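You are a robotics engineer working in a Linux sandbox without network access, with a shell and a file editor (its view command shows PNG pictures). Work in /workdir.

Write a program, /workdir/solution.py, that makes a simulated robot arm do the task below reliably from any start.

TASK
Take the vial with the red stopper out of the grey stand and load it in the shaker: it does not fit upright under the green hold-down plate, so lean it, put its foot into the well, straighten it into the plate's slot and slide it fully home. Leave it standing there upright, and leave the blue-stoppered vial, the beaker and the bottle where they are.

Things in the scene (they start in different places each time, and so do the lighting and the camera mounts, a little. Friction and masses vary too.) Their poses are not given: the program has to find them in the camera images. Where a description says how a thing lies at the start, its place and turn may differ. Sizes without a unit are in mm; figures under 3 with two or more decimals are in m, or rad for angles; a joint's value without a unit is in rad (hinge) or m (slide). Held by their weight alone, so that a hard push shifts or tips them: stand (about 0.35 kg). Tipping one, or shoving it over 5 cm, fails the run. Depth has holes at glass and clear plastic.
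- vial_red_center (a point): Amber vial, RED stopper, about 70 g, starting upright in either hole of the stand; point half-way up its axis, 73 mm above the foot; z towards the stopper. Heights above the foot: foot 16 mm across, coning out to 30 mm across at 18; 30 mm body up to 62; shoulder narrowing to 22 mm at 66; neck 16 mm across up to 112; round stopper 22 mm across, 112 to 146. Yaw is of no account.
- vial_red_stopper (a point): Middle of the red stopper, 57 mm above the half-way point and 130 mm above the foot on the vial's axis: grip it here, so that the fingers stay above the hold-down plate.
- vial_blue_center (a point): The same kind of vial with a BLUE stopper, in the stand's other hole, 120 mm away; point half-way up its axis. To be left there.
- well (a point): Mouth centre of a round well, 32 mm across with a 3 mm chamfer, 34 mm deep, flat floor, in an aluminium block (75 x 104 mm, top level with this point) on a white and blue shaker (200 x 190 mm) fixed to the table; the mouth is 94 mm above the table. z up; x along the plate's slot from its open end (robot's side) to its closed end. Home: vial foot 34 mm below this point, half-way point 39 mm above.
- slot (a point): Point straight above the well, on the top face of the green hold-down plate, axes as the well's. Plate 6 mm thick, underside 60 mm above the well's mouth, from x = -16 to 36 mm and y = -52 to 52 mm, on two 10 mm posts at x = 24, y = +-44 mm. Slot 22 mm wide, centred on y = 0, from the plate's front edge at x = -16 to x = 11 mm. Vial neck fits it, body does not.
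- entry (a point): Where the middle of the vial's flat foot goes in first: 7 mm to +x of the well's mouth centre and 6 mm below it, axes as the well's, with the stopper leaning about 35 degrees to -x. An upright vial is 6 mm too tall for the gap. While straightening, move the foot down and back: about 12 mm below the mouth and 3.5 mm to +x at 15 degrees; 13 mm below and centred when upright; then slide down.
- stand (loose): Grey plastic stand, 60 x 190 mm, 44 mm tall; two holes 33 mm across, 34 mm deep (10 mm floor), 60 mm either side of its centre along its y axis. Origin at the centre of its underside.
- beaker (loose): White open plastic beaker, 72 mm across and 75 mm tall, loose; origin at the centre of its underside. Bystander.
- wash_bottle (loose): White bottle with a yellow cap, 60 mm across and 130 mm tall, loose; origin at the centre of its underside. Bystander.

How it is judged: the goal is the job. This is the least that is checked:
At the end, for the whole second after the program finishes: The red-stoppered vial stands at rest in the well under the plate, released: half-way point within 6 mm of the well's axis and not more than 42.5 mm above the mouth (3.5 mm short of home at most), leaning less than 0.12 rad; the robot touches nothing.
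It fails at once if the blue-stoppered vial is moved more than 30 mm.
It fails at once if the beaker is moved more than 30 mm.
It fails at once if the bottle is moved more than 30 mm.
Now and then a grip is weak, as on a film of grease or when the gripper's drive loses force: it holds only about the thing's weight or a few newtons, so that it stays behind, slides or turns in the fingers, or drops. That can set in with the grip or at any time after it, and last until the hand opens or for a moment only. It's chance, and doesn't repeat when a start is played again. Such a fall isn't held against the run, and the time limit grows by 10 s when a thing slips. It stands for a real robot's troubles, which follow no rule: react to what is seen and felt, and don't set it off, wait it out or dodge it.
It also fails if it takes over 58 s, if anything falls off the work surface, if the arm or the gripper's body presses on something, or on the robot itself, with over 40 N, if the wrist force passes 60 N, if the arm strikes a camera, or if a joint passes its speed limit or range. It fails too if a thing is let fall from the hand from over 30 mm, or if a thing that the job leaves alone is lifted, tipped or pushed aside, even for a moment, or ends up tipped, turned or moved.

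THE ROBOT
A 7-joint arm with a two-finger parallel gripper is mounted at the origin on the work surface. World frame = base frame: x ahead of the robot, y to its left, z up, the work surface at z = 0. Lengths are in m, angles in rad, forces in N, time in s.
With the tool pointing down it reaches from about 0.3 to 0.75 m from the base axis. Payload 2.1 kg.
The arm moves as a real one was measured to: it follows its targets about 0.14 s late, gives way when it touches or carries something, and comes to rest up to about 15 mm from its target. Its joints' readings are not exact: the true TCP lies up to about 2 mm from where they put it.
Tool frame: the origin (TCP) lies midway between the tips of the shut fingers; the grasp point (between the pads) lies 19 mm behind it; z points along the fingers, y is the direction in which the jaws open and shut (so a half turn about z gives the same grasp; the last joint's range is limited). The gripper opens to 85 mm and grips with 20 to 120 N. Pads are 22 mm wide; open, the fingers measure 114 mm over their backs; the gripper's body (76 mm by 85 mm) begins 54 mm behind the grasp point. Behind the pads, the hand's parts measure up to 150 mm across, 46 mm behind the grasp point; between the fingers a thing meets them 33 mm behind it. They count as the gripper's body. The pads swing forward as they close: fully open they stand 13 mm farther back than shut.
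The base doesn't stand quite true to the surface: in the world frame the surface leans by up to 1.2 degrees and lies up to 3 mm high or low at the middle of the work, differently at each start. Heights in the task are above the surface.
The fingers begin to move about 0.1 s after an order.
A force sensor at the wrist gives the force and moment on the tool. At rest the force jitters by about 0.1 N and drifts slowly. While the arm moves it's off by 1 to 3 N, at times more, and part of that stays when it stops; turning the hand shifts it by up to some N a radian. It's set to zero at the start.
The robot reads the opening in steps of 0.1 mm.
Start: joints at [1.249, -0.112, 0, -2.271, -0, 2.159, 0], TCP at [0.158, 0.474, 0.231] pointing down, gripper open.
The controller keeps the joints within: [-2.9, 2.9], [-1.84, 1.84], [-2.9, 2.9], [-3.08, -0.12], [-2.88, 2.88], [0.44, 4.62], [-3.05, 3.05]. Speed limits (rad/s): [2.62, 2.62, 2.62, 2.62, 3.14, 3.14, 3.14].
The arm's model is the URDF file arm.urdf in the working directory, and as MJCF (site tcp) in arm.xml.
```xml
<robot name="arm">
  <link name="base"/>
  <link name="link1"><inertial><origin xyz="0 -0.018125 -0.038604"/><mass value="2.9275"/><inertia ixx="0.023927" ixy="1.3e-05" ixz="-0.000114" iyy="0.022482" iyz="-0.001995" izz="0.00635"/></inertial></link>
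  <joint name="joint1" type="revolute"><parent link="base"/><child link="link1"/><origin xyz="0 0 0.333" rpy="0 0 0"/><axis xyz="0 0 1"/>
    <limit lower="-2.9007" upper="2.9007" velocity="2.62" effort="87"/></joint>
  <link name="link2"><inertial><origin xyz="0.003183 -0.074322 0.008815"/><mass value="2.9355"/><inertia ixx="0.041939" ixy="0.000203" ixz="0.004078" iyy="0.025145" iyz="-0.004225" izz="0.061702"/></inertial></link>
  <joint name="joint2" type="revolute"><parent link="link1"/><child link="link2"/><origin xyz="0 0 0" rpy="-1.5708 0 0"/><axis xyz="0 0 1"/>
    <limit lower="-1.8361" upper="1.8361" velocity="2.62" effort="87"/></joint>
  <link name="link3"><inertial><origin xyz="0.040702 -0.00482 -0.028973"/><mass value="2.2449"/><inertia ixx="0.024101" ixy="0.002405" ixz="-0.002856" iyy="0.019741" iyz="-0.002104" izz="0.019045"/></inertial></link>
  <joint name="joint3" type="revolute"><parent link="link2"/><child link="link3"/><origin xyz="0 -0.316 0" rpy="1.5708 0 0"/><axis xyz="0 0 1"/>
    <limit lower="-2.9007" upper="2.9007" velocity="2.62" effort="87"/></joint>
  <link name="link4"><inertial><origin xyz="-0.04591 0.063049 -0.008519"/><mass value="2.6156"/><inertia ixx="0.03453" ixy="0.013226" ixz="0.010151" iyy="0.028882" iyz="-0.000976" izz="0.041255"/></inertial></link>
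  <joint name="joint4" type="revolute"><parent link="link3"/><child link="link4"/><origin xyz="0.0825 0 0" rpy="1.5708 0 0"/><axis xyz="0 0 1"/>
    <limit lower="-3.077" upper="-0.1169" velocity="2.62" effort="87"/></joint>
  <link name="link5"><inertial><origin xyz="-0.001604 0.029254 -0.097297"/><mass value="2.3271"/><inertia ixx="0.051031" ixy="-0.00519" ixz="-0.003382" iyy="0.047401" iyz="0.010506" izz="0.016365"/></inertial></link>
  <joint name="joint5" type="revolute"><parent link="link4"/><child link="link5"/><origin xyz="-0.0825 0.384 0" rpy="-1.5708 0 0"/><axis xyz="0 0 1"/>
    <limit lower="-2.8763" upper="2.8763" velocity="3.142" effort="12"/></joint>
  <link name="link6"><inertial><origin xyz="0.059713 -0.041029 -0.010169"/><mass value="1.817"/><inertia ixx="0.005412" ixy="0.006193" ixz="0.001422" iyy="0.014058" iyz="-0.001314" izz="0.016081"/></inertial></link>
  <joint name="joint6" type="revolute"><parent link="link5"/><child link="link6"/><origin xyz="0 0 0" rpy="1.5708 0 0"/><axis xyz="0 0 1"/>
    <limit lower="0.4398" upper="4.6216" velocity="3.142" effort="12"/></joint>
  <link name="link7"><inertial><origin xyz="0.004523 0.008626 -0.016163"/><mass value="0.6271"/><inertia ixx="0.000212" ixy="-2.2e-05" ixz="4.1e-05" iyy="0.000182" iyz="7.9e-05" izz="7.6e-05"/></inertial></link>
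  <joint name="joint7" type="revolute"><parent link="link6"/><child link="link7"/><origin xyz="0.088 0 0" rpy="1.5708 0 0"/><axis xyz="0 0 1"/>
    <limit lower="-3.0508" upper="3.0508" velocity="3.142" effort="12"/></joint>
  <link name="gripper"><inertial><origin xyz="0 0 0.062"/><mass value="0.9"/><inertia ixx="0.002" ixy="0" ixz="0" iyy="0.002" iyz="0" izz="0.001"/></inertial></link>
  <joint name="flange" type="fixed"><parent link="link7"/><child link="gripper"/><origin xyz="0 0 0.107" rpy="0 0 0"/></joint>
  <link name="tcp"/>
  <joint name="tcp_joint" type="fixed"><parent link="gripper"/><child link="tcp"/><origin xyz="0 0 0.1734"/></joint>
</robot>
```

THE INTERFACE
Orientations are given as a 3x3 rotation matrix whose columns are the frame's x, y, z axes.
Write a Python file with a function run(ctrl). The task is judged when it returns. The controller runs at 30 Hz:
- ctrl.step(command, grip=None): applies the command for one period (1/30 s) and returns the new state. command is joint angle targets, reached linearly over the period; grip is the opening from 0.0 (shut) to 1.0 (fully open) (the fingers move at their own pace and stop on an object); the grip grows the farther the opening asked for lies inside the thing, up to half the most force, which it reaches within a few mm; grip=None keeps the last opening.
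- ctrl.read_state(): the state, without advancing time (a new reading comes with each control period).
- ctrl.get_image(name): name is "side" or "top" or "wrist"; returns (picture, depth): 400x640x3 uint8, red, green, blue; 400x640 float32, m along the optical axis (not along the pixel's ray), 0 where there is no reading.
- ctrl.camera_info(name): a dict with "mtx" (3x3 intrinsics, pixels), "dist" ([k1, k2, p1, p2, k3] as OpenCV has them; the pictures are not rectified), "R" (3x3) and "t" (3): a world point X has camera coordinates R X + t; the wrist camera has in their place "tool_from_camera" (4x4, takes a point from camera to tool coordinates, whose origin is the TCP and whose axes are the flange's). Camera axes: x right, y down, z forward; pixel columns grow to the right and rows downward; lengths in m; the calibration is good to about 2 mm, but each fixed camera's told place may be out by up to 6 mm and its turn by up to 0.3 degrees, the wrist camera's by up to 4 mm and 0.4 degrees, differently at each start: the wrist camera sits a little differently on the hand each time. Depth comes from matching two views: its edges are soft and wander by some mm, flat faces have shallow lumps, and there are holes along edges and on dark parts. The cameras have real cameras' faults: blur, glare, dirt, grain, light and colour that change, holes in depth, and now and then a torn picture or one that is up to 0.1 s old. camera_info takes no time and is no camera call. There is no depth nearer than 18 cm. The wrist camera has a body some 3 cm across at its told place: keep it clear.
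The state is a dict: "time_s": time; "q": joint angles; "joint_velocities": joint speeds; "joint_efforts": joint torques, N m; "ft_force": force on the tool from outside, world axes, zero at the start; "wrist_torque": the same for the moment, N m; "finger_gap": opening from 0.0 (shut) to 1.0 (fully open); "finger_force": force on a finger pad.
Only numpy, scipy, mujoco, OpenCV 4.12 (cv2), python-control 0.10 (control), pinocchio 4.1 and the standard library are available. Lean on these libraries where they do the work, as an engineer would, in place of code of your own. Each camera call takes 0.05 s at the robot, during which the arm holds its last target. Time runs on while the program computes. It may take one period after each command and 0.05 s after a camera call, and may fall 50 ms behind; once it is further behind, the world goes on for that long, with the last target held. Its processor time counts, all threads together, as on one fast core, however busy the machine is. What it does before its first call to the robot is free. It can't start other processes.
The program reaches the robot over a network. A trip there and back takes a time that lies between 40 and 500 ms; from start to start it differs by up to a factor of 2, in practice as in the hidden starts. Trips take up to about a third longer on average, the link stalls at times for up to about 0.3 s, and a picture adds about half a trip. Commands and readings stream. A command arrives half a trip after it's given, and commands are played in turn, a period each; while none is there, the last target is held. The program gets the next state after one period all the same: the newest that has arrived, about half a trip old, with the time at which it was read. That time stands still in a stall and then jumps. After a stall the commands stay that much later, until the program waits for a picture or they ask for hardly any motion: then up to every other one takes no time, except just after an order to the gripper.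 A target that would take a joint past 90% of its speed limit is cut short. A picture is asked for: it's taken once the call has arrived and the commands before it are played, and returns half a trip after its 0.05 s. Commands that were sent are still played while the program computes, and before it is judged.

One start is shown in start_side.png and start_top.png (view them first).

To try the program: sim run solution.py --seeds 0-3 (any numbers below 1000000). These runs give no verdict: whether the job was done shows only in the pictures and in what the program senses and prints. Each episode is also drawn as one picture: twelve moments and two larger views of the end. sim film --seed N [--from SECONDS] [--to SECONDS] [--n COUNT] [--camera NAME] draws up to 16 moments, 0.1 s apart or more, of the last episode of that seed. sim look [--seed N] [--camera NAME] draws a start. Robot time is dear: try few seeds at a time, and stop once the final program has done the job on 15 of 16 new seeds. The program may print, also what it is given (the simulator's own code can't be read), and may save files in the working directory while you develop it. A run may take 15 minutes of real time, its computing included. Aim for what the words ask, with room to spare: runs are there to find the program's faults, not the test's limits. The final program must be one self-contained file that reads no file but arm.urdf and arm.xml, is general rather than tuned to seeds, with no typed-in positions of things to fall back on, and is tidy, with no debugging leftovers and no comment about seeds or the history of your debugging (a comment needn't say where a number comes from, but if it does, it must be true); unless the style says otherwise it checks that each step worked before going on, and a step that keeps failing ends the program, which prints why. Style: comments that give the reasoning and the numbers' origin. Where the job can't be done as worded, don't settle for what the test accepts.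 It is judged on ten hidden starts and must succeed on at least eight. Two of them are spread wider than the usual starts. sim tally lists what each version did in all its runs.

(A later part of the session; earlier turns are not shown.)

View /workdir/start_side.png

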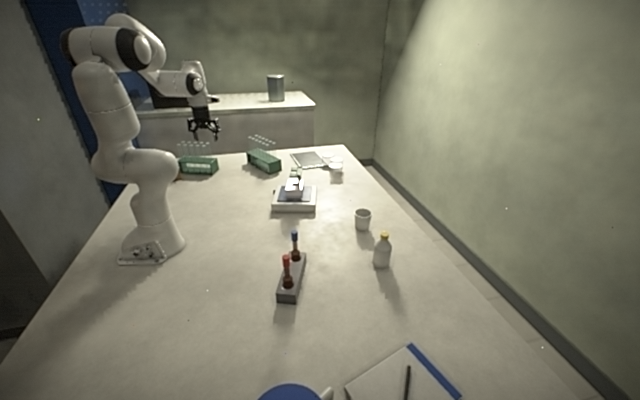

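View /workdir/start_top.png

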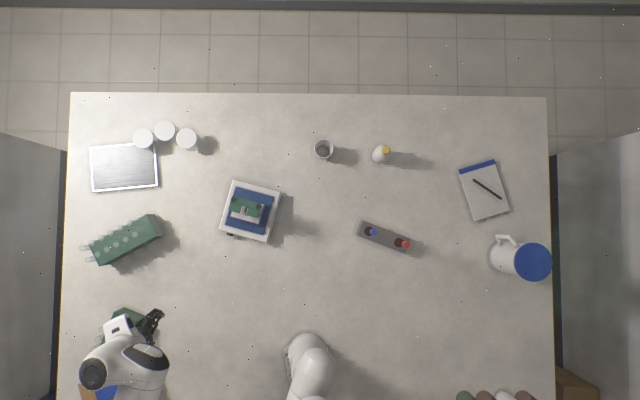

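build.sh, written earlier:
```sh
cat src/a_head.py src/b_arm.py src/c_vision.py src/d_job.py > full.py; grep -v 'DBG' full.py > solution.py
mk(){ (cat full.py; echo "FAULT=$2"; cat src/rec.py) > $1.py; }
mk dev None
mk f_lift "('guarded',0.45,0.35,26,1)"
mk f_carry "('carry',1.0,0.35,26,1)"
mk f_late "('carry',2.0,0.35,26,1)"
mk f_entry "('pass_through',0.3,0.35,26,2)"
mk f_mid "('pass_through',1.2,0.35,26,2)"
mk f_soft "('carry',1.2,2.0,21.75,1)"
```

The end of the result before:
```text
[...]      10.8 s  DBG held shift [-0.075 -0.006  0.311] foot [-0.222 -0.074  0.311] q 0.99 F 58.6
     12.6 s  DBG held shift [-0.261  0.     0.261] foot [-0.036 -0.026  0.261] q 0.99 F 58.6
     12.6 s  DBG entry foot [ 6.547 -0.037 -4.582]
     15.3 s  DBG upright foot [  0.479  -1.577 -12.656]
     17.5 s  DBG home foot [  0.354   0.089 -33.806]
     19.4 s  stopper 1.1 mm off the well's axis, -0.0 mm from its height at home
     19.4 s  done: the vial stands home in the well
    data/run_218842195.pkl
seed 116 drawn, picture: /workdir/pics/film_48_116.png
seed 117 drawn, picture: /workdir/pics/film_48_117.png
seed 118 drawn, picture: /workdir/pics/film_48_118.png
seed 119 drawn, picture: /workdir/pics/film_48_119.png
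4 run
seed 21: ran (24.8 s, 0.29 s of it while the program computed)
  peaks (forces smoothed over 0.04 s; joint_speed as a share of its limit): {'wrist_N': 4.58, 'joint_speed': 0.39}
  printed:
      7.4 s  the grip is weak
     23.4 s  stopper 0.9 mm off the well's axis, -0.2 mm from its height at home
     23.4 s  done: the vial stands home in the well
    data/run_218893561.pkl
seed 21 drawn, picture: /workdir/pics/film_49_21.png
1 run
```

```bash
cd /workdir; python - <<'E'
s=open('src/d_job.py').read()
def rep(a,b):
    global s
    assert s.count(a)==1,(a,s.count(a)); s=s.replace(a,b)
a=s.index('    def tool_at');b=s.index('    def pass_through')
s=s[:a]+'''    def tool_at(self, x, z, lean):
        """The tool's pose for a way-point.

        The joints' errors put the well 3 to 4 mm apart for the upright and the
        leaning hand, so the two are blended by lean. Across the slot, close-up
        pictures of the upright vial agree best with 60 % of the leaning value.
        """
        share = min(lean / ENTRY[2], 1)
        apart = (inv(self.well) @ self.well_leaning)[:3, 3]
        well = self.well @ pose(apart * [share, max(share, 0.6), share])
        return well @ leaning(x, z, lean) @ inv(self.held)

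'''+s[b:]
rep("        self.well = self.remeasure_well(self.wrist_view(), self.well, 0.2 * MM)\n","        self.well = self.well_leaning = self.remeasure_well(self.wrist_view(), self.well, 0.2 * MM)\n")
rep("# right fits measured 0.7 to 1.0, wrong ones under 0.5","# right fits typically score 0.9, displaced ones 0.2 to 0.3")
rep('''        expected = self.arm.tool @ self.held
        # Pads fix''','''        expected = self.arm.tool @ self.held

        # Pads fix''')
rep('''        if self.guarded(keys, [0.4, 0.7]) and self.guarded([self.tool_at(0, floor - 7, 0)], [1.2], limit=3.0, learn=False):
''','''        press = [self.tool_at(0, floor - 7, 0)]
        if self.guarded(keys, [0.4, 0.7]) and self.guarded(press, [1.2], limit=3.0, learn=False):
''')
rep("The soft arm gives about 1 mm per newton","The soft arm gives 1 to 2 mm per newton")
rep('''            point = np.median(points, axis=0) if len(points) > 2 else view.at_height(pixels.mean(0), self.table, 0.02)[0]
''','''            lying = view.at_height(pixels.mean(0), self.table, 20 * MM)[0]
            point = np.median(points, axis=0) if len(points) > 2 else lying
''')
rep('''        for turn, slide in ((0, -14)''','''        # If that fails, start from the slips that gravity would cause (rad, mm).
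        for turn, slide in ((0, -14)''')
open('src/d_job.py','w').write(s)
E
sh build.sh; python -m pyflakes solution.py 2>&1 | head; awk 'length>120' solution.py; sed -n '/^# -* the job/,$p' solution.py
```

```text
# ------------------------------------------------------------------- the job

# Foot x, foot z (mm, well frame), lean (degrees), seconds to get there. These are
# the task's way-points, shifted to where the vial's outline clears rim and plate
# best: by about 3 mm all the way.
APPROACH = (-15, 20, 34, 0.8)
OVER_RIM = (-3, 10, 34, 0.6)
ENTRY = (6.5, -5, 34, 0.8)
STRAIGHTEN = [(5, -8, 25, 0.7), (3.5, -11, 15, 0.6), (0, -13, 0, 1.0)]

CARRY_HEIGHT = 120 * MM     # of the foot: about that of the approach point
SWING_HEIGHT = 0.29         # of the TCP: a hanging vial then passes over the 160 mm plate
LOOK_BACKOFF = 105 * MM     # from a grasp: puts the stopper beyond the 18 cm that depth needs
GRASP_OPENING = 50 * MM
RELEASE_OPENING = 42 * MM
GOOD_FIT = 0.6              # right fits typically score 0.9, displaced ones 0.2 to 0.3
JAM_FORCE = 9.0             # well above the sensor's 1 to 3 N error in motion
FIRM_GRIP = 35.0            # a sound grip reads about 59 N
ATTEMPTS = 5

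# The hand as balls (x, y, z, radius in mm, tool frame), with the fingers at the
# release opening: tips, knuckles, body, camera and wrist.
HAND = np.array([(0, y, z, r) for side in (-1, 1) for y, z, r in
                 ((side * 28, -10, 11), (side * 30, -30, 13), (side * 52, -68, 23))]
                + [(0, 0, -110, 48), (0, 0, -160, 48), (-78, -17, -142, 25), (0, 0, -220, 58), (0, 0, -280, 70)]) * MM
BASE = lathe((450, 200))    # the rim of the arm's own column, generously


class Slip(Exception):
    """A fresh grip is needed. Raised only when the vial is supported or gone, so the hand may open."""


def leaning(x, z, lean):
    """The vial's pose in the well's frame."""
    return pose([x * MM, 0, z * MM], rot("y", -lean * DEG))


def grasp(tilt, setback=PAD_SETBACK):
    """vial_from_tool for a grip on the stopper, the wrist tilted towards the vial's +x."""
    return pose(GRASP_POINT, rot("y", tilt) @ FLIP) @ pose([0, 0, setback])


def backed_off(tool, distance):
    return tool @ pose([0, 0, -distance])


class Job:
    def __init__(self, ctrl):
        self.ctrl = ctrl
        self.arm = Arm(ctrl)
        self.park = self.arm.ref        # the start pose hides nothing from the top camera
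        self.wrist = ctrl.camera_info("wrist")
        self.tool_from_camera = np.array(self.wrist["tool_from_camera"])
        self.calibrated = False
        self.table = None
        self.clutter = None             # points on the things that stand on the table
        self.red_before = None          # where the first top picture was red
        self.hole = None                # the vial's foot when it is in the stand
        self.well = None                # as measured with the hand upright
        self.well_leaning = None        # and with the hand leaning
        self.tilt = 0.0                 # of the hand against the vial's axis
        self.held = None                # tool_from_vial, while it is gripped

    def say(self, text):
        print(f"{self.arm.time:5.1f} s  {text}")

    @property
    def up(self):
        return self.well[:3, 2]

    def raised(self, T, distance):
        return pose(self.up * distance) @ T

    # ---- looking

    def top_view(self):
        info = self.ctrl.camera_info("top")
        return View(*self.ctrl.get_image("top"), info, inv(pose(info["t"], info["R"])))

    def wrist_view(self):
        self.arm.come_to_rest()
        picture, depth = self.ctrl.get_image("wrist")
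        self.arm.state = self.ctrl.read_state()
        tool = self.arm.tool
        view = View(picture, depth, self.wrist, tool @ self.tool_from_camera)
        if not self.calibrated and self.arm.gap > FULL_OPENING - MM:
            error = mount_error(view, tool)
            if error is not None:
                self.tool_from_camera[:3, 3] += error
                self.calibrated = True
                if self.well_leaning is not None:
                    # The well was measured before the error was known, so it has it too.
                    self.well = self.well_leaning = pose(self.well[:3, :3] @ FLIP @ error) @ self.well
                view = View(picture, depth, self.wrist, tool @ self.tool_from_camera)
        return view

    def fingers(self):
        return [apply(self.arm.tool, block) for block in finger_blocks(self.arm.gap)]

    def survey(self):
        """Rough places of everything, good to about 15 mm, from the top camera."""
        for _ in range(5):
            view = self.top_view()
            cloud = view.whole_cloud(3)
            self.table = Table(cloud[::4])
            self.well, stoppers = spot_shaker(view, self.table), spot_stoppers(view, self.table)
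            if self.well is not None and stoppers:
                break
        else:
            raise Failure("the top camera does not show both the shaker and the two vials")
        red, blue = stoppers
        self.hole = self.table.at(red, STAND_FLOOR)
        self.red_before = cv2.dilate((view.colour("red") > 0.06).astype(np.uint8), np.ones((5, 5)))
        # Everything that stands on the table, less the red vial and the arm itself.
        heights = self.table.height(cloud)
        is_vial = (np.linalg.norm((cloud - red)[:, :2], axis=1) < 40 * MM) & (heights > 55 * MM)
        self.clutter = np.vstack([cloud[(heights > 25 * MM) & (heights < 0.2) & ~is_vial],
                                  blue + lathe((6, 30))[::4], BASE])

    def hover(self, tool, subject):
        """Goes to a pose for looking down; at the edge of reach, looks at the subject from nearer the base."""
        across = unit(np.cross(subject, [0, 0, 1]))
        for pitch in np.array([0, 8, 16, 24]) * DEG:
            R = Rotation.from_rotvec(pitch * across).as_matrix()
            if self.arm.is_easy(pose(subject - R @ subject, R) @ tool):
                break
        self.arm.swing(self.arm.solve(pose(subject - R @ subject, R) @ tool))

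    def measure_shaker(self):
        for _ in range(3):
            # The plate then fills the middle of the picture, clear of the fingers.
            self.hover(self.well @ pose([15 * MM, 10 * MM, PLATE_TOP + 90 * MM], FLIP), apply(self.well, PLATE_MIDDLE))
            view = self.wrist_view()
            table = Table(view.whole_cloud(8))
            guess = spot_shaker(view, table, least=5000)
            if guess is None:
                continue
            self.well, quality = fit_plate(view, guess, self.fingers(), 5 * MM, 0.2 * MM, 0.1)
            if quality > GOOD_FIT:
                self.table = table
                self.well_leaning = self.well
                return
        raise Failure("the wrist camera cannot make out the hold-down plate")

    def choose_tilt(self):
        """Leaning towards the base folds the elbow, and a far shaker stretches it; a tilted grip eases either."""
        needed = [self.well @ leaning(*point[:3]) for point in (APPROACH, ENTRY, STRAIGHTEN[-1])]
        needed += [self.over_hole(self.hole, height) for height in (STAND_FLOOR, CARRY_HEIGHT)]
        for tilt in np.array([0, 6, -6, 12, -12, 18, 24]) * DEG:
            if all(self.arm.is_easy(vial @ grasp(tilt)) for vial in needed):
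                return tilt
        raise Failure("no one grip lets the arm reach both the stand and the well")

    def look_at(self, point):
        """Opens the hand and hovers over a stopper at that point, above all else."""
        self.arm.opening = FULL_OPENING
        height = max(self.table.height(point) + LOOK_BACKOFF - PAD_SETBACK, 0.21)
        self.hover(pose(self.table.at(point, height), frame(self.up, point) @ FLIP), point)

    def identify(self):
        """Looks from where the hand is. Returns (place, pose of the vial), or None if it is not seen."""
        view = self.wrist_view()
        for pixels in islice(view.stopper_patches(), 4):
            points = view.cloud(pixels[::max(1, len(pixels) // 400)])
            for place, guess, freedom in self.explanations(view, pixels, points):
                shift, turn = freedom
                vial, quality = fit_outline(view, "vial", [VIAL], guess, GRASP_POINT,
                                            [*shift, turn, turn, 1e-3], self.fingers(), {0: 6 * MM, 1: 6 * MM})
                # In the well, block and plate hide a good third of the outline.
                if quality > (0.45 if place == "well" else GOOD_FIT):
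                    return place, vial
        return None

    def explanations(self, view, pixels, points):
        """Poses that would put the stopper at a red patch, each with how far a fit may shift and turn it."""
        has_depth = len(points) >= 30
        centre = stopper_centre(points, self.up, view.eye) if has_depth else None
        standing = view.at_height(pixels.mean(0), self.table, STAND_FLOOR + GRIP_HEIGHT)[0]
        at_its_height = not has_depth or abs(self.table.height(centre) - STAND_FLOOR - GRIP_HEIGHT) < 10 * MM
        if np.linalg.norm((standing - self.hole)[:2]) < 35 * MM and at_its_height:
            # Its height is best known from the table round it.
            table = Table(view.whole_cloud(8))
            standing = view.at_height(pixels.mean(0), table, STAND_FLOOR + GRIP_HEIGHT)[0]
            guess = pose(table.at(standing, STAND_FLOOR), frame(table.up, self.hole))
            yield "stand", guess, ([5 * MM, 5 * MM, 0.3 * MM], 0.02)
        if not has_depth:
            return
        from_well = centre - apply(self.well, [0, 0, -10 * MM])
        if 95 * MM < np.linalg.norm(from_well) < 145 * MM and angle_between(from_well, self.up) < 50 * DEG:
            place, axis, x_hint, turn = "well", unit(from_well), self.well[:3, 0], 0.02
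        else:
            place, axis, x_hint, turn = "loose", axis_from_glass(view, centre, self.table), self.up, 0.05
        if axis is not None:
            centre = stopper_centre(points, axis, view.eye)
            yield place, pose(centre - GRIP_HEIGHT * axis, frame(axis, x_hint)), ([2 * MM, 2 * MM, 0.7 * MM], turn)

    def search_from_top(self):
        """A red patch that was not there at the start, or else the vial's old place."""
        self.arm.swing(self.park)
        self.arm.come_to_rest()
        view = self.top_view()
        for pixels in view.blobs("red", (0.14, 0.07), 6):
            points = view.cloud(pixels)
            lying = view.at_height(pixels.mean(0), self.table, 20 * MM)[0]
            point = np.median(points, axis=0) if len(points) > 2 else lying
            is_new = self.red_before[pixels[:, 1], pixels[:, 0]].mean() < 0.5
            if is_new and -0.02 < self.table.height(point) < 0.24 and 0.2 < np.hypot(*point[:2]) < 0.85:
                return point
        return self.hole + GRIP_HEIGHT * self.up

    def find_vial(self, near):
        """Finds the vial wherever it is, starting with the stopper's likeliest place."""
        previous, searches = None, 0
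        for _ in range(6):
            self.look_at(near)
            seen = self.identify() or self.identify()       # a picture can be torn
            if seen is None:
                if searches == 2:
                    break
                near, previous, searches = self.search_from_top(), None, searches + 1
                continue
            place, vial = seen
            near = apply(vial, GRASP_POINT)
            # A loose vial may still be rolling: it has to be seen twice in one place.
            if place != "loose" or (previous is not None and np.linalg.norm(near - previous) < 5 * MM):
                return place, vial
            previous = near
        raise Failure("the red vial is not to be found at rest")

    def measure_held(self, view):
        """Updates the vial's pose in the hand; returns how far that moved its foot."""
        expected = self.arm.tool @ self.held

        # Pads fix the vial sideways; it can slide along its axis and turn about the jaws' axis.
        def fit(guess, slide):
            search = {1: 3 * MM, 4: 0.15, **({2: slide} if slide else {})}
            return fit_outline(view, "vial", [VIAL], guess, GRASP_POINT,
                               [1.5 * MM, 2 * MM, slide / 3 + 0.2 * MM, 0.02, 0.05, 1e-3], self.fingers(), search)

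        vial, quality = fit(expected, 8 * MM)
        # If that fails, start from the slips that gravity would cause (rad, mm).
        for turn, slide in ((0, -14), (0.25, -4), (0.5, -4), (-0.25, -4), (0.25, -16)):
            if quality < 0.75:
                R = rot("y", turn)
                guess = expected @ pose(GRASP_POINT - R @ (GRASP_POINT - [0, 0, slide * MM]), R)
                vial, quality = max((vial, quality), fit(guess, 8 * MM), key=lambda result: result[1])
        change = inv(expected) @ vial
        if quality < GOOD_FIT:
            return None
        # A slide shows only faintly from the camera, so a small one is taken for noise.
        if abs(change[2, 3]) < 2.5 * MM and abs(change[0, 3]) < 15 * MM:
            vial = fit(expected, 0)[0]
        self.held = inv(self.arm.tool) @ vial
        return np.linalg.norm(vial[:3, 3] - expected[:3, 3])

    def check_held(self):
        """A picture in which the held vial is measured, and how far its foot has strayed."""
        for _ in range(3):
            view = self.wrist_view()
            if self.lost():
                raise Slip("the vial has left the fingers")
            strayed = self.measure_held(view)
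            if strayed is not None:
                return view, strayed
        self.say("the fingers hold the vial but the camera cannot make it out; going on by touch")
        return view, 0.0

    def remeasure_well(self, view, guess, rise):
        """The well as this picture has it, or the guess if the plate does not show clearly.

        rise is how far its height may be off: the plate's size in the picture
        gives its distance only to about 2 mm, less well than the table's depth did.
        """
        screens = self.fingers()
        if self.held is not None:
            screens += [apply(self.arm.tool @ self.held, solid) for solid in VIAL]
        well, quality = fit_plate(view, guess, screens, 4 * MM, rise, 0.01)
        return well if quality > GOOD_FIT else guess

    # ---- moving

    def distance_to(self, tool):
        """For timing a move: a turn counts as it would 0.15 m from the TCP."""
        return np.linalg.norm(pose_error(tool, self.arm.target) * np.repeat([1, 0.15], 3))

    def lost(self):
        return self.arm.gap < 12 * MM       # narrower than any part of the vial

    def weak(self):
        return self.arm.state["finger_force"] < FIRM_GRIP

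    def guarded(self, keys, times, limit=JAM_FORCE, learn=True, unless=lambda: False):
        """Moves the held vial. Returns False, at rest, if it meets more than the limit's force."""
        before = self.arm.force

        def stop():
            return self.lost() or unless() or np.linalg.norm(self.arm.force - before) > limit

        done = self.arm.move(keys, times, stop, learn)
        if not done:
            self.arm.stay()
        if self.lost():
            raise Slip("the vial has left the fingers")
< truncated lines 304-372 >
..., rise)
        if not arm.is_easy(above):
            above[:2, 3] -= 40 * MM * unit(above[:2, 3])
        arm.move([clear, above], [0.6, 0.4 + rise / 0.3])
        return stopper

    def carry(self, goal):
        """Takes the foot to goal on a level curve round everything tall, in from the vial's -x side."""
        start = self.arm.target @ self.held
        a, b = start[:3, 3], goal[:3, 3]
        plate = apply(self.well, box((-16, 36), (-52, -26, 0, 26, 52), (60,)))
        tall = self.clutter[self.table.height(self.clutter) > 65 * MM]
        tall = tall[np.linalg.norm((tall - self.well[:3, 3])[:, :2], axis=1) > 0.15]
        others, shaker = cKDTree(tall[:, :2]), cKDTree(plate[:, :2])
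        # The curve is laid from the stand to the front of the shaker, whichever way it is run.
        outward = np.linalg.norm(b - self.well[:3, 3]) < np.linalg.norm(a - self.well[:3, 3])
        far, near = (a, b) if outward else (b, a)

        def curve(bend, u):
            u = u[:, None]
            return ((1 - u) ** 3 * far + 3 * (1 - u) ** 2 * u * (far + bend)
                    + 3 * (1 - u) * u * u * (near - 0.12 * self.well[:3, 0]) + u ** 3 * near)

        def length(bend):
            return np.linalg.norm(np.diff(curve(bend, np.linspace(0, 1, 40)), axis=0), axis=1).sum()

        def cost(bend):
            points = curve(bend, np.linspace(0, 1, 40))[:, :2]
            crowding = (np.maximum(0.08 - others.query(points)[0], 0).max()
                        + np.maximum(0.06 - shaker.query(points[:30])[0], 0).max()
                        + np.maximum(np.abs(np.hypot(*points.T) - 0.52) - 0.19, 0).mean())     # easy reach
            return length(bend) + 20 * crowding

        bend = min((r * heading(yaw) for r in (0.08, 0.16, 0.28) for yaw in np.arange(16) * np.pi / 8), key=cost)
        u = ramp(1.0 + length(bend) / 0.35)
        # The vial leans only near the shaker: there the elbow is known to have room for it.
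        share = u ** 3 if outward else 1 - (1 - u) ** 3
        turns = Slerp([0, 1], Rotation.from_matrix([start[:3, :3], goal[:3, :3]]))(np.clip(share, 0, 1)).as_matrix()
        poses = [pose(p, R) @ inv(self.held) for p, R in zip(curve(bend, u if outward else 1 - u), turns)]
        before = self.arm.force
        if not self.arm.follow(poses, lambda: self.lost() or np.linalg.norm(self.arm.force - before) > 2 * JAM_FORCE):
            self.arm.stay()
            raise Slip("the vial fell on the way") if self.lost() else Failure("the vial met something on the way")

    # ---- the steps

    def over_hole(self, x_hint, height=CARRY_HEIGHT):
        return pose(self.hole + (height - STAND_FLOOR) * self.up, frame(self.up, x_hint))

    def take_from_stand(self, vial):
        self.hole = vial[:3, 3]
        self.pick(vial, vial @ grasp(self.tilt), GRASP_OPENING, CARRY_HEIGHT - STAND_FLOOR)
        if self.check_held()[1] > 5 * MM or self.weak():
            self.put_in_stand()
            raise Slip("the grip gave way, so the vial is back in the stand")

    def put_in_stand(self):
        """From above the hole. The 16 mm foot finds the 33 mm hole from up to 8 mm off."""
        def tool_for(height):
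            return self.over_hole((self.arm.target @ self.held)[:3, 0], height) @ inv(self.held)

        def go(height):
            self.guarded([tool_for(height)], [0.4 + self.distance_to(tool_for(height)) / 0.15])

        # With the wrist tilted far the other way the stopper hides the glass; then only touch tells.
        in_sight = self.held[0, 2] > -np.sin(30 * DEG)
        for _ in range(3):
            for height in (90 * MM, 60 * MM):       # the last is 16 mm above the stand's top
                go(height)
                if in_sight and self.check_held()[1] > 3 * MM:
                    go(height)
            self.guarded([tool_for(STAND_FLOOR - 3 * MM)], [1.2], limit=4.0, learn=False)
            if (self.arm.tool @ self.held)[2, 3] - self.hole[2] < 15 * MM:
                return
        raise Failure("the vial will not go back into the stand")

    def plan_loose(self, vial):
        """The grip on a fallen vial that has most room, both there and at the stand.

        The nearer the hand is to the vial's axis, the less it must tilt to stand
        the vial up. A negative tilt has the glass on the camera's side, where it
        can be measured, so those come first.
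        """
        floor, best = apply(vial, GRASP_POINT)[2] - 3 * MM, None
        for tilt in np.array([-45, -60, -75, -90, 50, 70, 90, -105]) * DEG:
            upright = vial @ pose(R=rot("z", np.pi if tilt < 0 else 0))      # the vial's x starts upwards
            # Stopper's radius and half a pad are both 11 mm: this deep, the pads' lowest
            # corner just clears what the vial lies on.
            hold = grasp(tilt, 11 * MM * (1 - abs(np.cos(tilt))) / abs(np.sin(tilt)) - 0.5 * MM)
            target = upright @ hold
            try:
                above = self.arm.solve(self.raised(backed_off(target, 45 * MM), 0.18))
                near = self.arm.ik(backed_off(target, 45 * MM), above)
                there = self.arm.ik(target, near)
                self.arm.ik(self.raised(target, SWING_HEIGHT - self.table.height(target[:3, 3])), there)
                room, at_stand = self.stand_up_pose(hold)
            except Unreachable:
                continue
            room = min(room, self.clearance(near, floor), self.clearance(there, floor))
            if best is None or room > best[0]:
                best = room, upright, target, above, at_stand
            if room > 8 * MM:
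                break
        if best is None or best[0] < -3 * MM:       # the balls err on the fat side
            raise Failure("the vial lies where the hand cannot get at it")
        return best[1:]

    def take_loose(self, vial):
        """Stands a fallen vial in the stand, from where the usual grip can be had."""
        vial, target, above, at_stand = self.plan_loose(vial)
        self.arm.swing(above)
        self.pick(vial, target, RELEASE_OPENING, SWING_HEIGHT - self.table.height(target[:3, 3]))
        if not self.arm.swing(at_stand, self.lost):
            self.arm.stay()
            raise Slip("the vial fell on the way")
        self.put_in_stand()

    def stand_up_pose(self, hold):
        """(room, joint angles) for holding the vial upright over the stand, from its freest side."""
        options = []
        for yaw in np.arange(12) * 30 * DEG:
            above, inside = (self.over_hole(heading(yaw), height) @ hold for height in (0.19, STAND_FLOOR))
            try:
                q = self.arm.solve(above)
                low = self.arm.ik(inside, q)
                self.arm.ik(backed_off(inside, 40 * MM), low)
            except Unreachable:
                continue
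            ease = min(np.minimum(low - JOINT_LOW, JOINT_HIGH - low).min(), 0.5)
            room = self.clearance(low, self.hole[2] + 15 * MM)
            options.append((min(room, 0.03) + 0.04 * ease - 0.003 * np.abs(q - self.arm.ref).max(), room, q))
        if not options:
            raise Unreachable(pose(self.hole))
        return max(options, key=lambda option: option[0])[1:]

    def return_to_stand(self):
        """Back from the shaker. A vial that has turned in the fingers needs a leaning hand to be upright."""
        bearing = np.arctan2(self.hole[1], self.hole[0])
        for turn in np.array([0, 45, -45, 90, -90]) * DEG:
            above, inside = (self.over_hole(heading(bearing + turn), h) for h in (CARRY_HEIGHT, STAND_FLOOR))
            tool = inside @ inv(self.held)
            if self.arm.is_easy(tool) and self.clearance(self.arm.solve(tool), self.hole[2] + 15 * MM) > 10 * MM:
                try:
                    self.carry(above)
                except Unreachable:     # found in planning, before any motion
                    continue
                return self.put_in_stand()
        raise Failure("the vial has turned in the fingers and cannot be taken back to the stand")

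    def tool_at(self, x, z, lean):
        """The tool's pose for a way-point.

        The joints' errors put the well 3 to 4 mm apart for the upright and the
        leaning hand, so the two are blended by lean. Across the slot, close-up
        pictures of the upright vial agree best with 60 % of the leaning value.
        """
        share = min(lean / ENTRY[2], 1)
        apart = (inv(self.well) @ self.well_leaning)[:3, 3]
        well = self.well @ pose(apart * [share, max(share, 0.6), share])
        return well @ leaning(x, z, lean) @ inv(self.held)

    def pass_through(self, way):
        return self.guarded([self.tool_at(*point[:3]) for point in way], [point[3] for point in way])

    def steady_at_approach(self):
        """Measures vial and well together. A vial that has shifted must then be seen to stay put."""
        for _ in range(3):
            view, strayed = self.check_held()
            self.well_leaning = self.remeasure_well(view, self.well_leaning, 1.5 * MM)
            stopper = apply(self.held, GRASP_POINT)
            turned = angle_between(self.held[:3, 2], inv(grasp(self.tilt))[:3, 2])
            if stopper[2] > -PAD_SETBACK + 12 * MM or turned > 12 * DEG:
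                return False
            if strayed < 3 * MM:
                return True
            try:
                self.pass_through([APPROACH])
            except Unreachable:
                return False
        return False

    def lean_in(self):
        for _ in range(3):
            if not self.steady_at_approach():
                self.return_to_stand()
                raise Slip("the vial shifted in the fingers, so it is back in the stand")
            way_out = [self.tool_at(*point[:3]) for point in (OVER_RIM, APPROACH)]
            if self.pass_through([OVER_RIM, ENTRY]):
                view, _ = self.check_held()
                self.well_leaning = self.remeasure_well(view, self.well_leaning, 1.5 * MM)
                foot = (inv(self.well_leaning) @ self.arm.tool @ self.held)[:3, 3]
                if np.hypot(*foot[:2]) < 12 * MM and foot[2] < 1 * MM:
                    if self.pass_through(STRAIGHTEN):
                        return
                    self.guarded([self.tool_at(*ENTRY[:3])], [1.5], limit=2 * JAM_FORCE)
            self.say("the vial did not go in freely; backing out")
            self.guarded(way_out, [0.8, 0.6], limit=2 * JAM_FORCE)
        raise Failure("the vial will not go into the well")

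    def take_in_well(self, vial):
        """A vial left standing or leaning in the well is gripped where it is and straightened."""
        lean = angle_between(vial[:3, 2], self.up) / DEG
        self.reach_for(vial @ grasp(self.tilt), RELEASE_OPENING)
        self.close_on(vial)
        if lean > 10:
            way = [point for point in [ENTRY, *STRAIGHTEN] if point[2] < lean + 5]
            if not self.pass_through([way[0][:3] + (1.2,), *way[1:]]):
                raise Slip("the vial jams as it is straightened")

    def slide_home(self):
        """Down until the floor is felt. Returns whether the hand got as low as home needs."""
        def foot_depth():
            return (inv(self.well) @ self.arm.tool @ self.held)[2, 3] / MM

        self.well = self.well_leaning = self.remeasure_well(self.wrist_view(), self.well, 0.2 * MM)
        floor = -WELL_DEPTH / MM
        # First onto the axis, while the cone still leaves room; then the 30 mm body enters.
        keys = [self.tool_at(0, z, 0) for z in (max(foot_depth() - 2, floor + 5), floor + 4)]
        # The soft arm gives 1 to 2 mm per newton, so the target lies 7 mm below the floor.
        press = [self.tool_at(0, floor - 7, 0)]
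        if self.guarded(keys, [0.4, 0.7]) and self.guarded(press, [1.2], limit=3.0, learn=False):
            self.arm.stay()
        return foot_depth() < floor + 2.5

    def is_home(self, felt_home):
        """Judged from the stopper against the plate in one picture, with the hand clear."""
        home = GRIP_HEIGHT - WELL_DEPTH
        for _ in range(3):
            view = self.wrist_view()
            well = self.remeasure_well(view, self.well, 0.2 * MM)
            patch = next(view.stopper_patches(), None)
            if patch is None:
                continue
            points = view.cloud(patch[::8])
            if len(points) >= 30:
                # The plate's height from the same depth picture, so that its errors cancel.
                seen = apply(inv(well), view.whole_cloud(4))
                on_plate = np.all(np.abs(seen - PLATE_MIDDLE) < np.array([22, 48, 6]) * MM, axis=1)
                level = np.median(seen[on_plate, 2]) - PLATE_TOP if on_plate.sum() > 30 else 0.0
                x, y, z = apply(inv(well), stopper_centre(points, self.up, view.eye))
                short = z - level - home
                low_enough, height = abs(short) < 2.5 * MM, f"{short / MM:+.1f} mm from its height at home"
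            else:
                x, y, _ = apply(inv(well), view.at_height(patch.mean(0), self.table, WELL_HEIGHT + home)[0])
                low_enough, height = felt_home, "without depth, so its height is as felt"
            self.say(f"stopper {np.hypot(x, y) / MM:.1f} mm off the well's axis, {height}")
            # 7 mm at the stopper is a lean of about 0.05 rad.
            if low_enough and np.hypot(x, y) < 7 * MM:
                return True
        return False

    def load(self, place, vial):
        """From a vial in the stand or in the well to the end of the slide."""
        if place == "stand":
            self.take_from_stand(vial)
            self.carry(self.well @ leaning(*APPROACH[:3]))
            self.lean_in()
        else:
            self.take_in_well(vial)
        return self.slide_home()

    def do(self):
        self.survey()
        self.measure_shaker()
        self.tilt = self.choose_tilt()
        near, misses = self.hole + GRIP_HEIGHT * self.up, 0
        for _ in range(ATTEMPTS):
            place, vial = self.find_vial(near)
            try:
                if place == "loose":
                    self.take_loose(vial)
                    self.say("the fallen vial stands in the stand again")
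                    near = self.let_go()
                    continue
                felt_home = self.load(place, vial)
            except Slip as why:
                self.say(f"{why}; going for a fresh grip")
                near = self.let_go()
                continue
            near = self.let_go()
            if self.is_home(felt_home):
                self.say("done: the vial stands home in the well")
                return
            misses += 1
            if misses == 3:
                break
            self.say("the vial is not home; going for a fresh grip")
        raise Failure("the vial is still not seen to be home after several grips")


def run(ctrl):
    try:
        Job(ctrl).do()
    except Failure as why:
        print(f"Stopped: {why}.")
```

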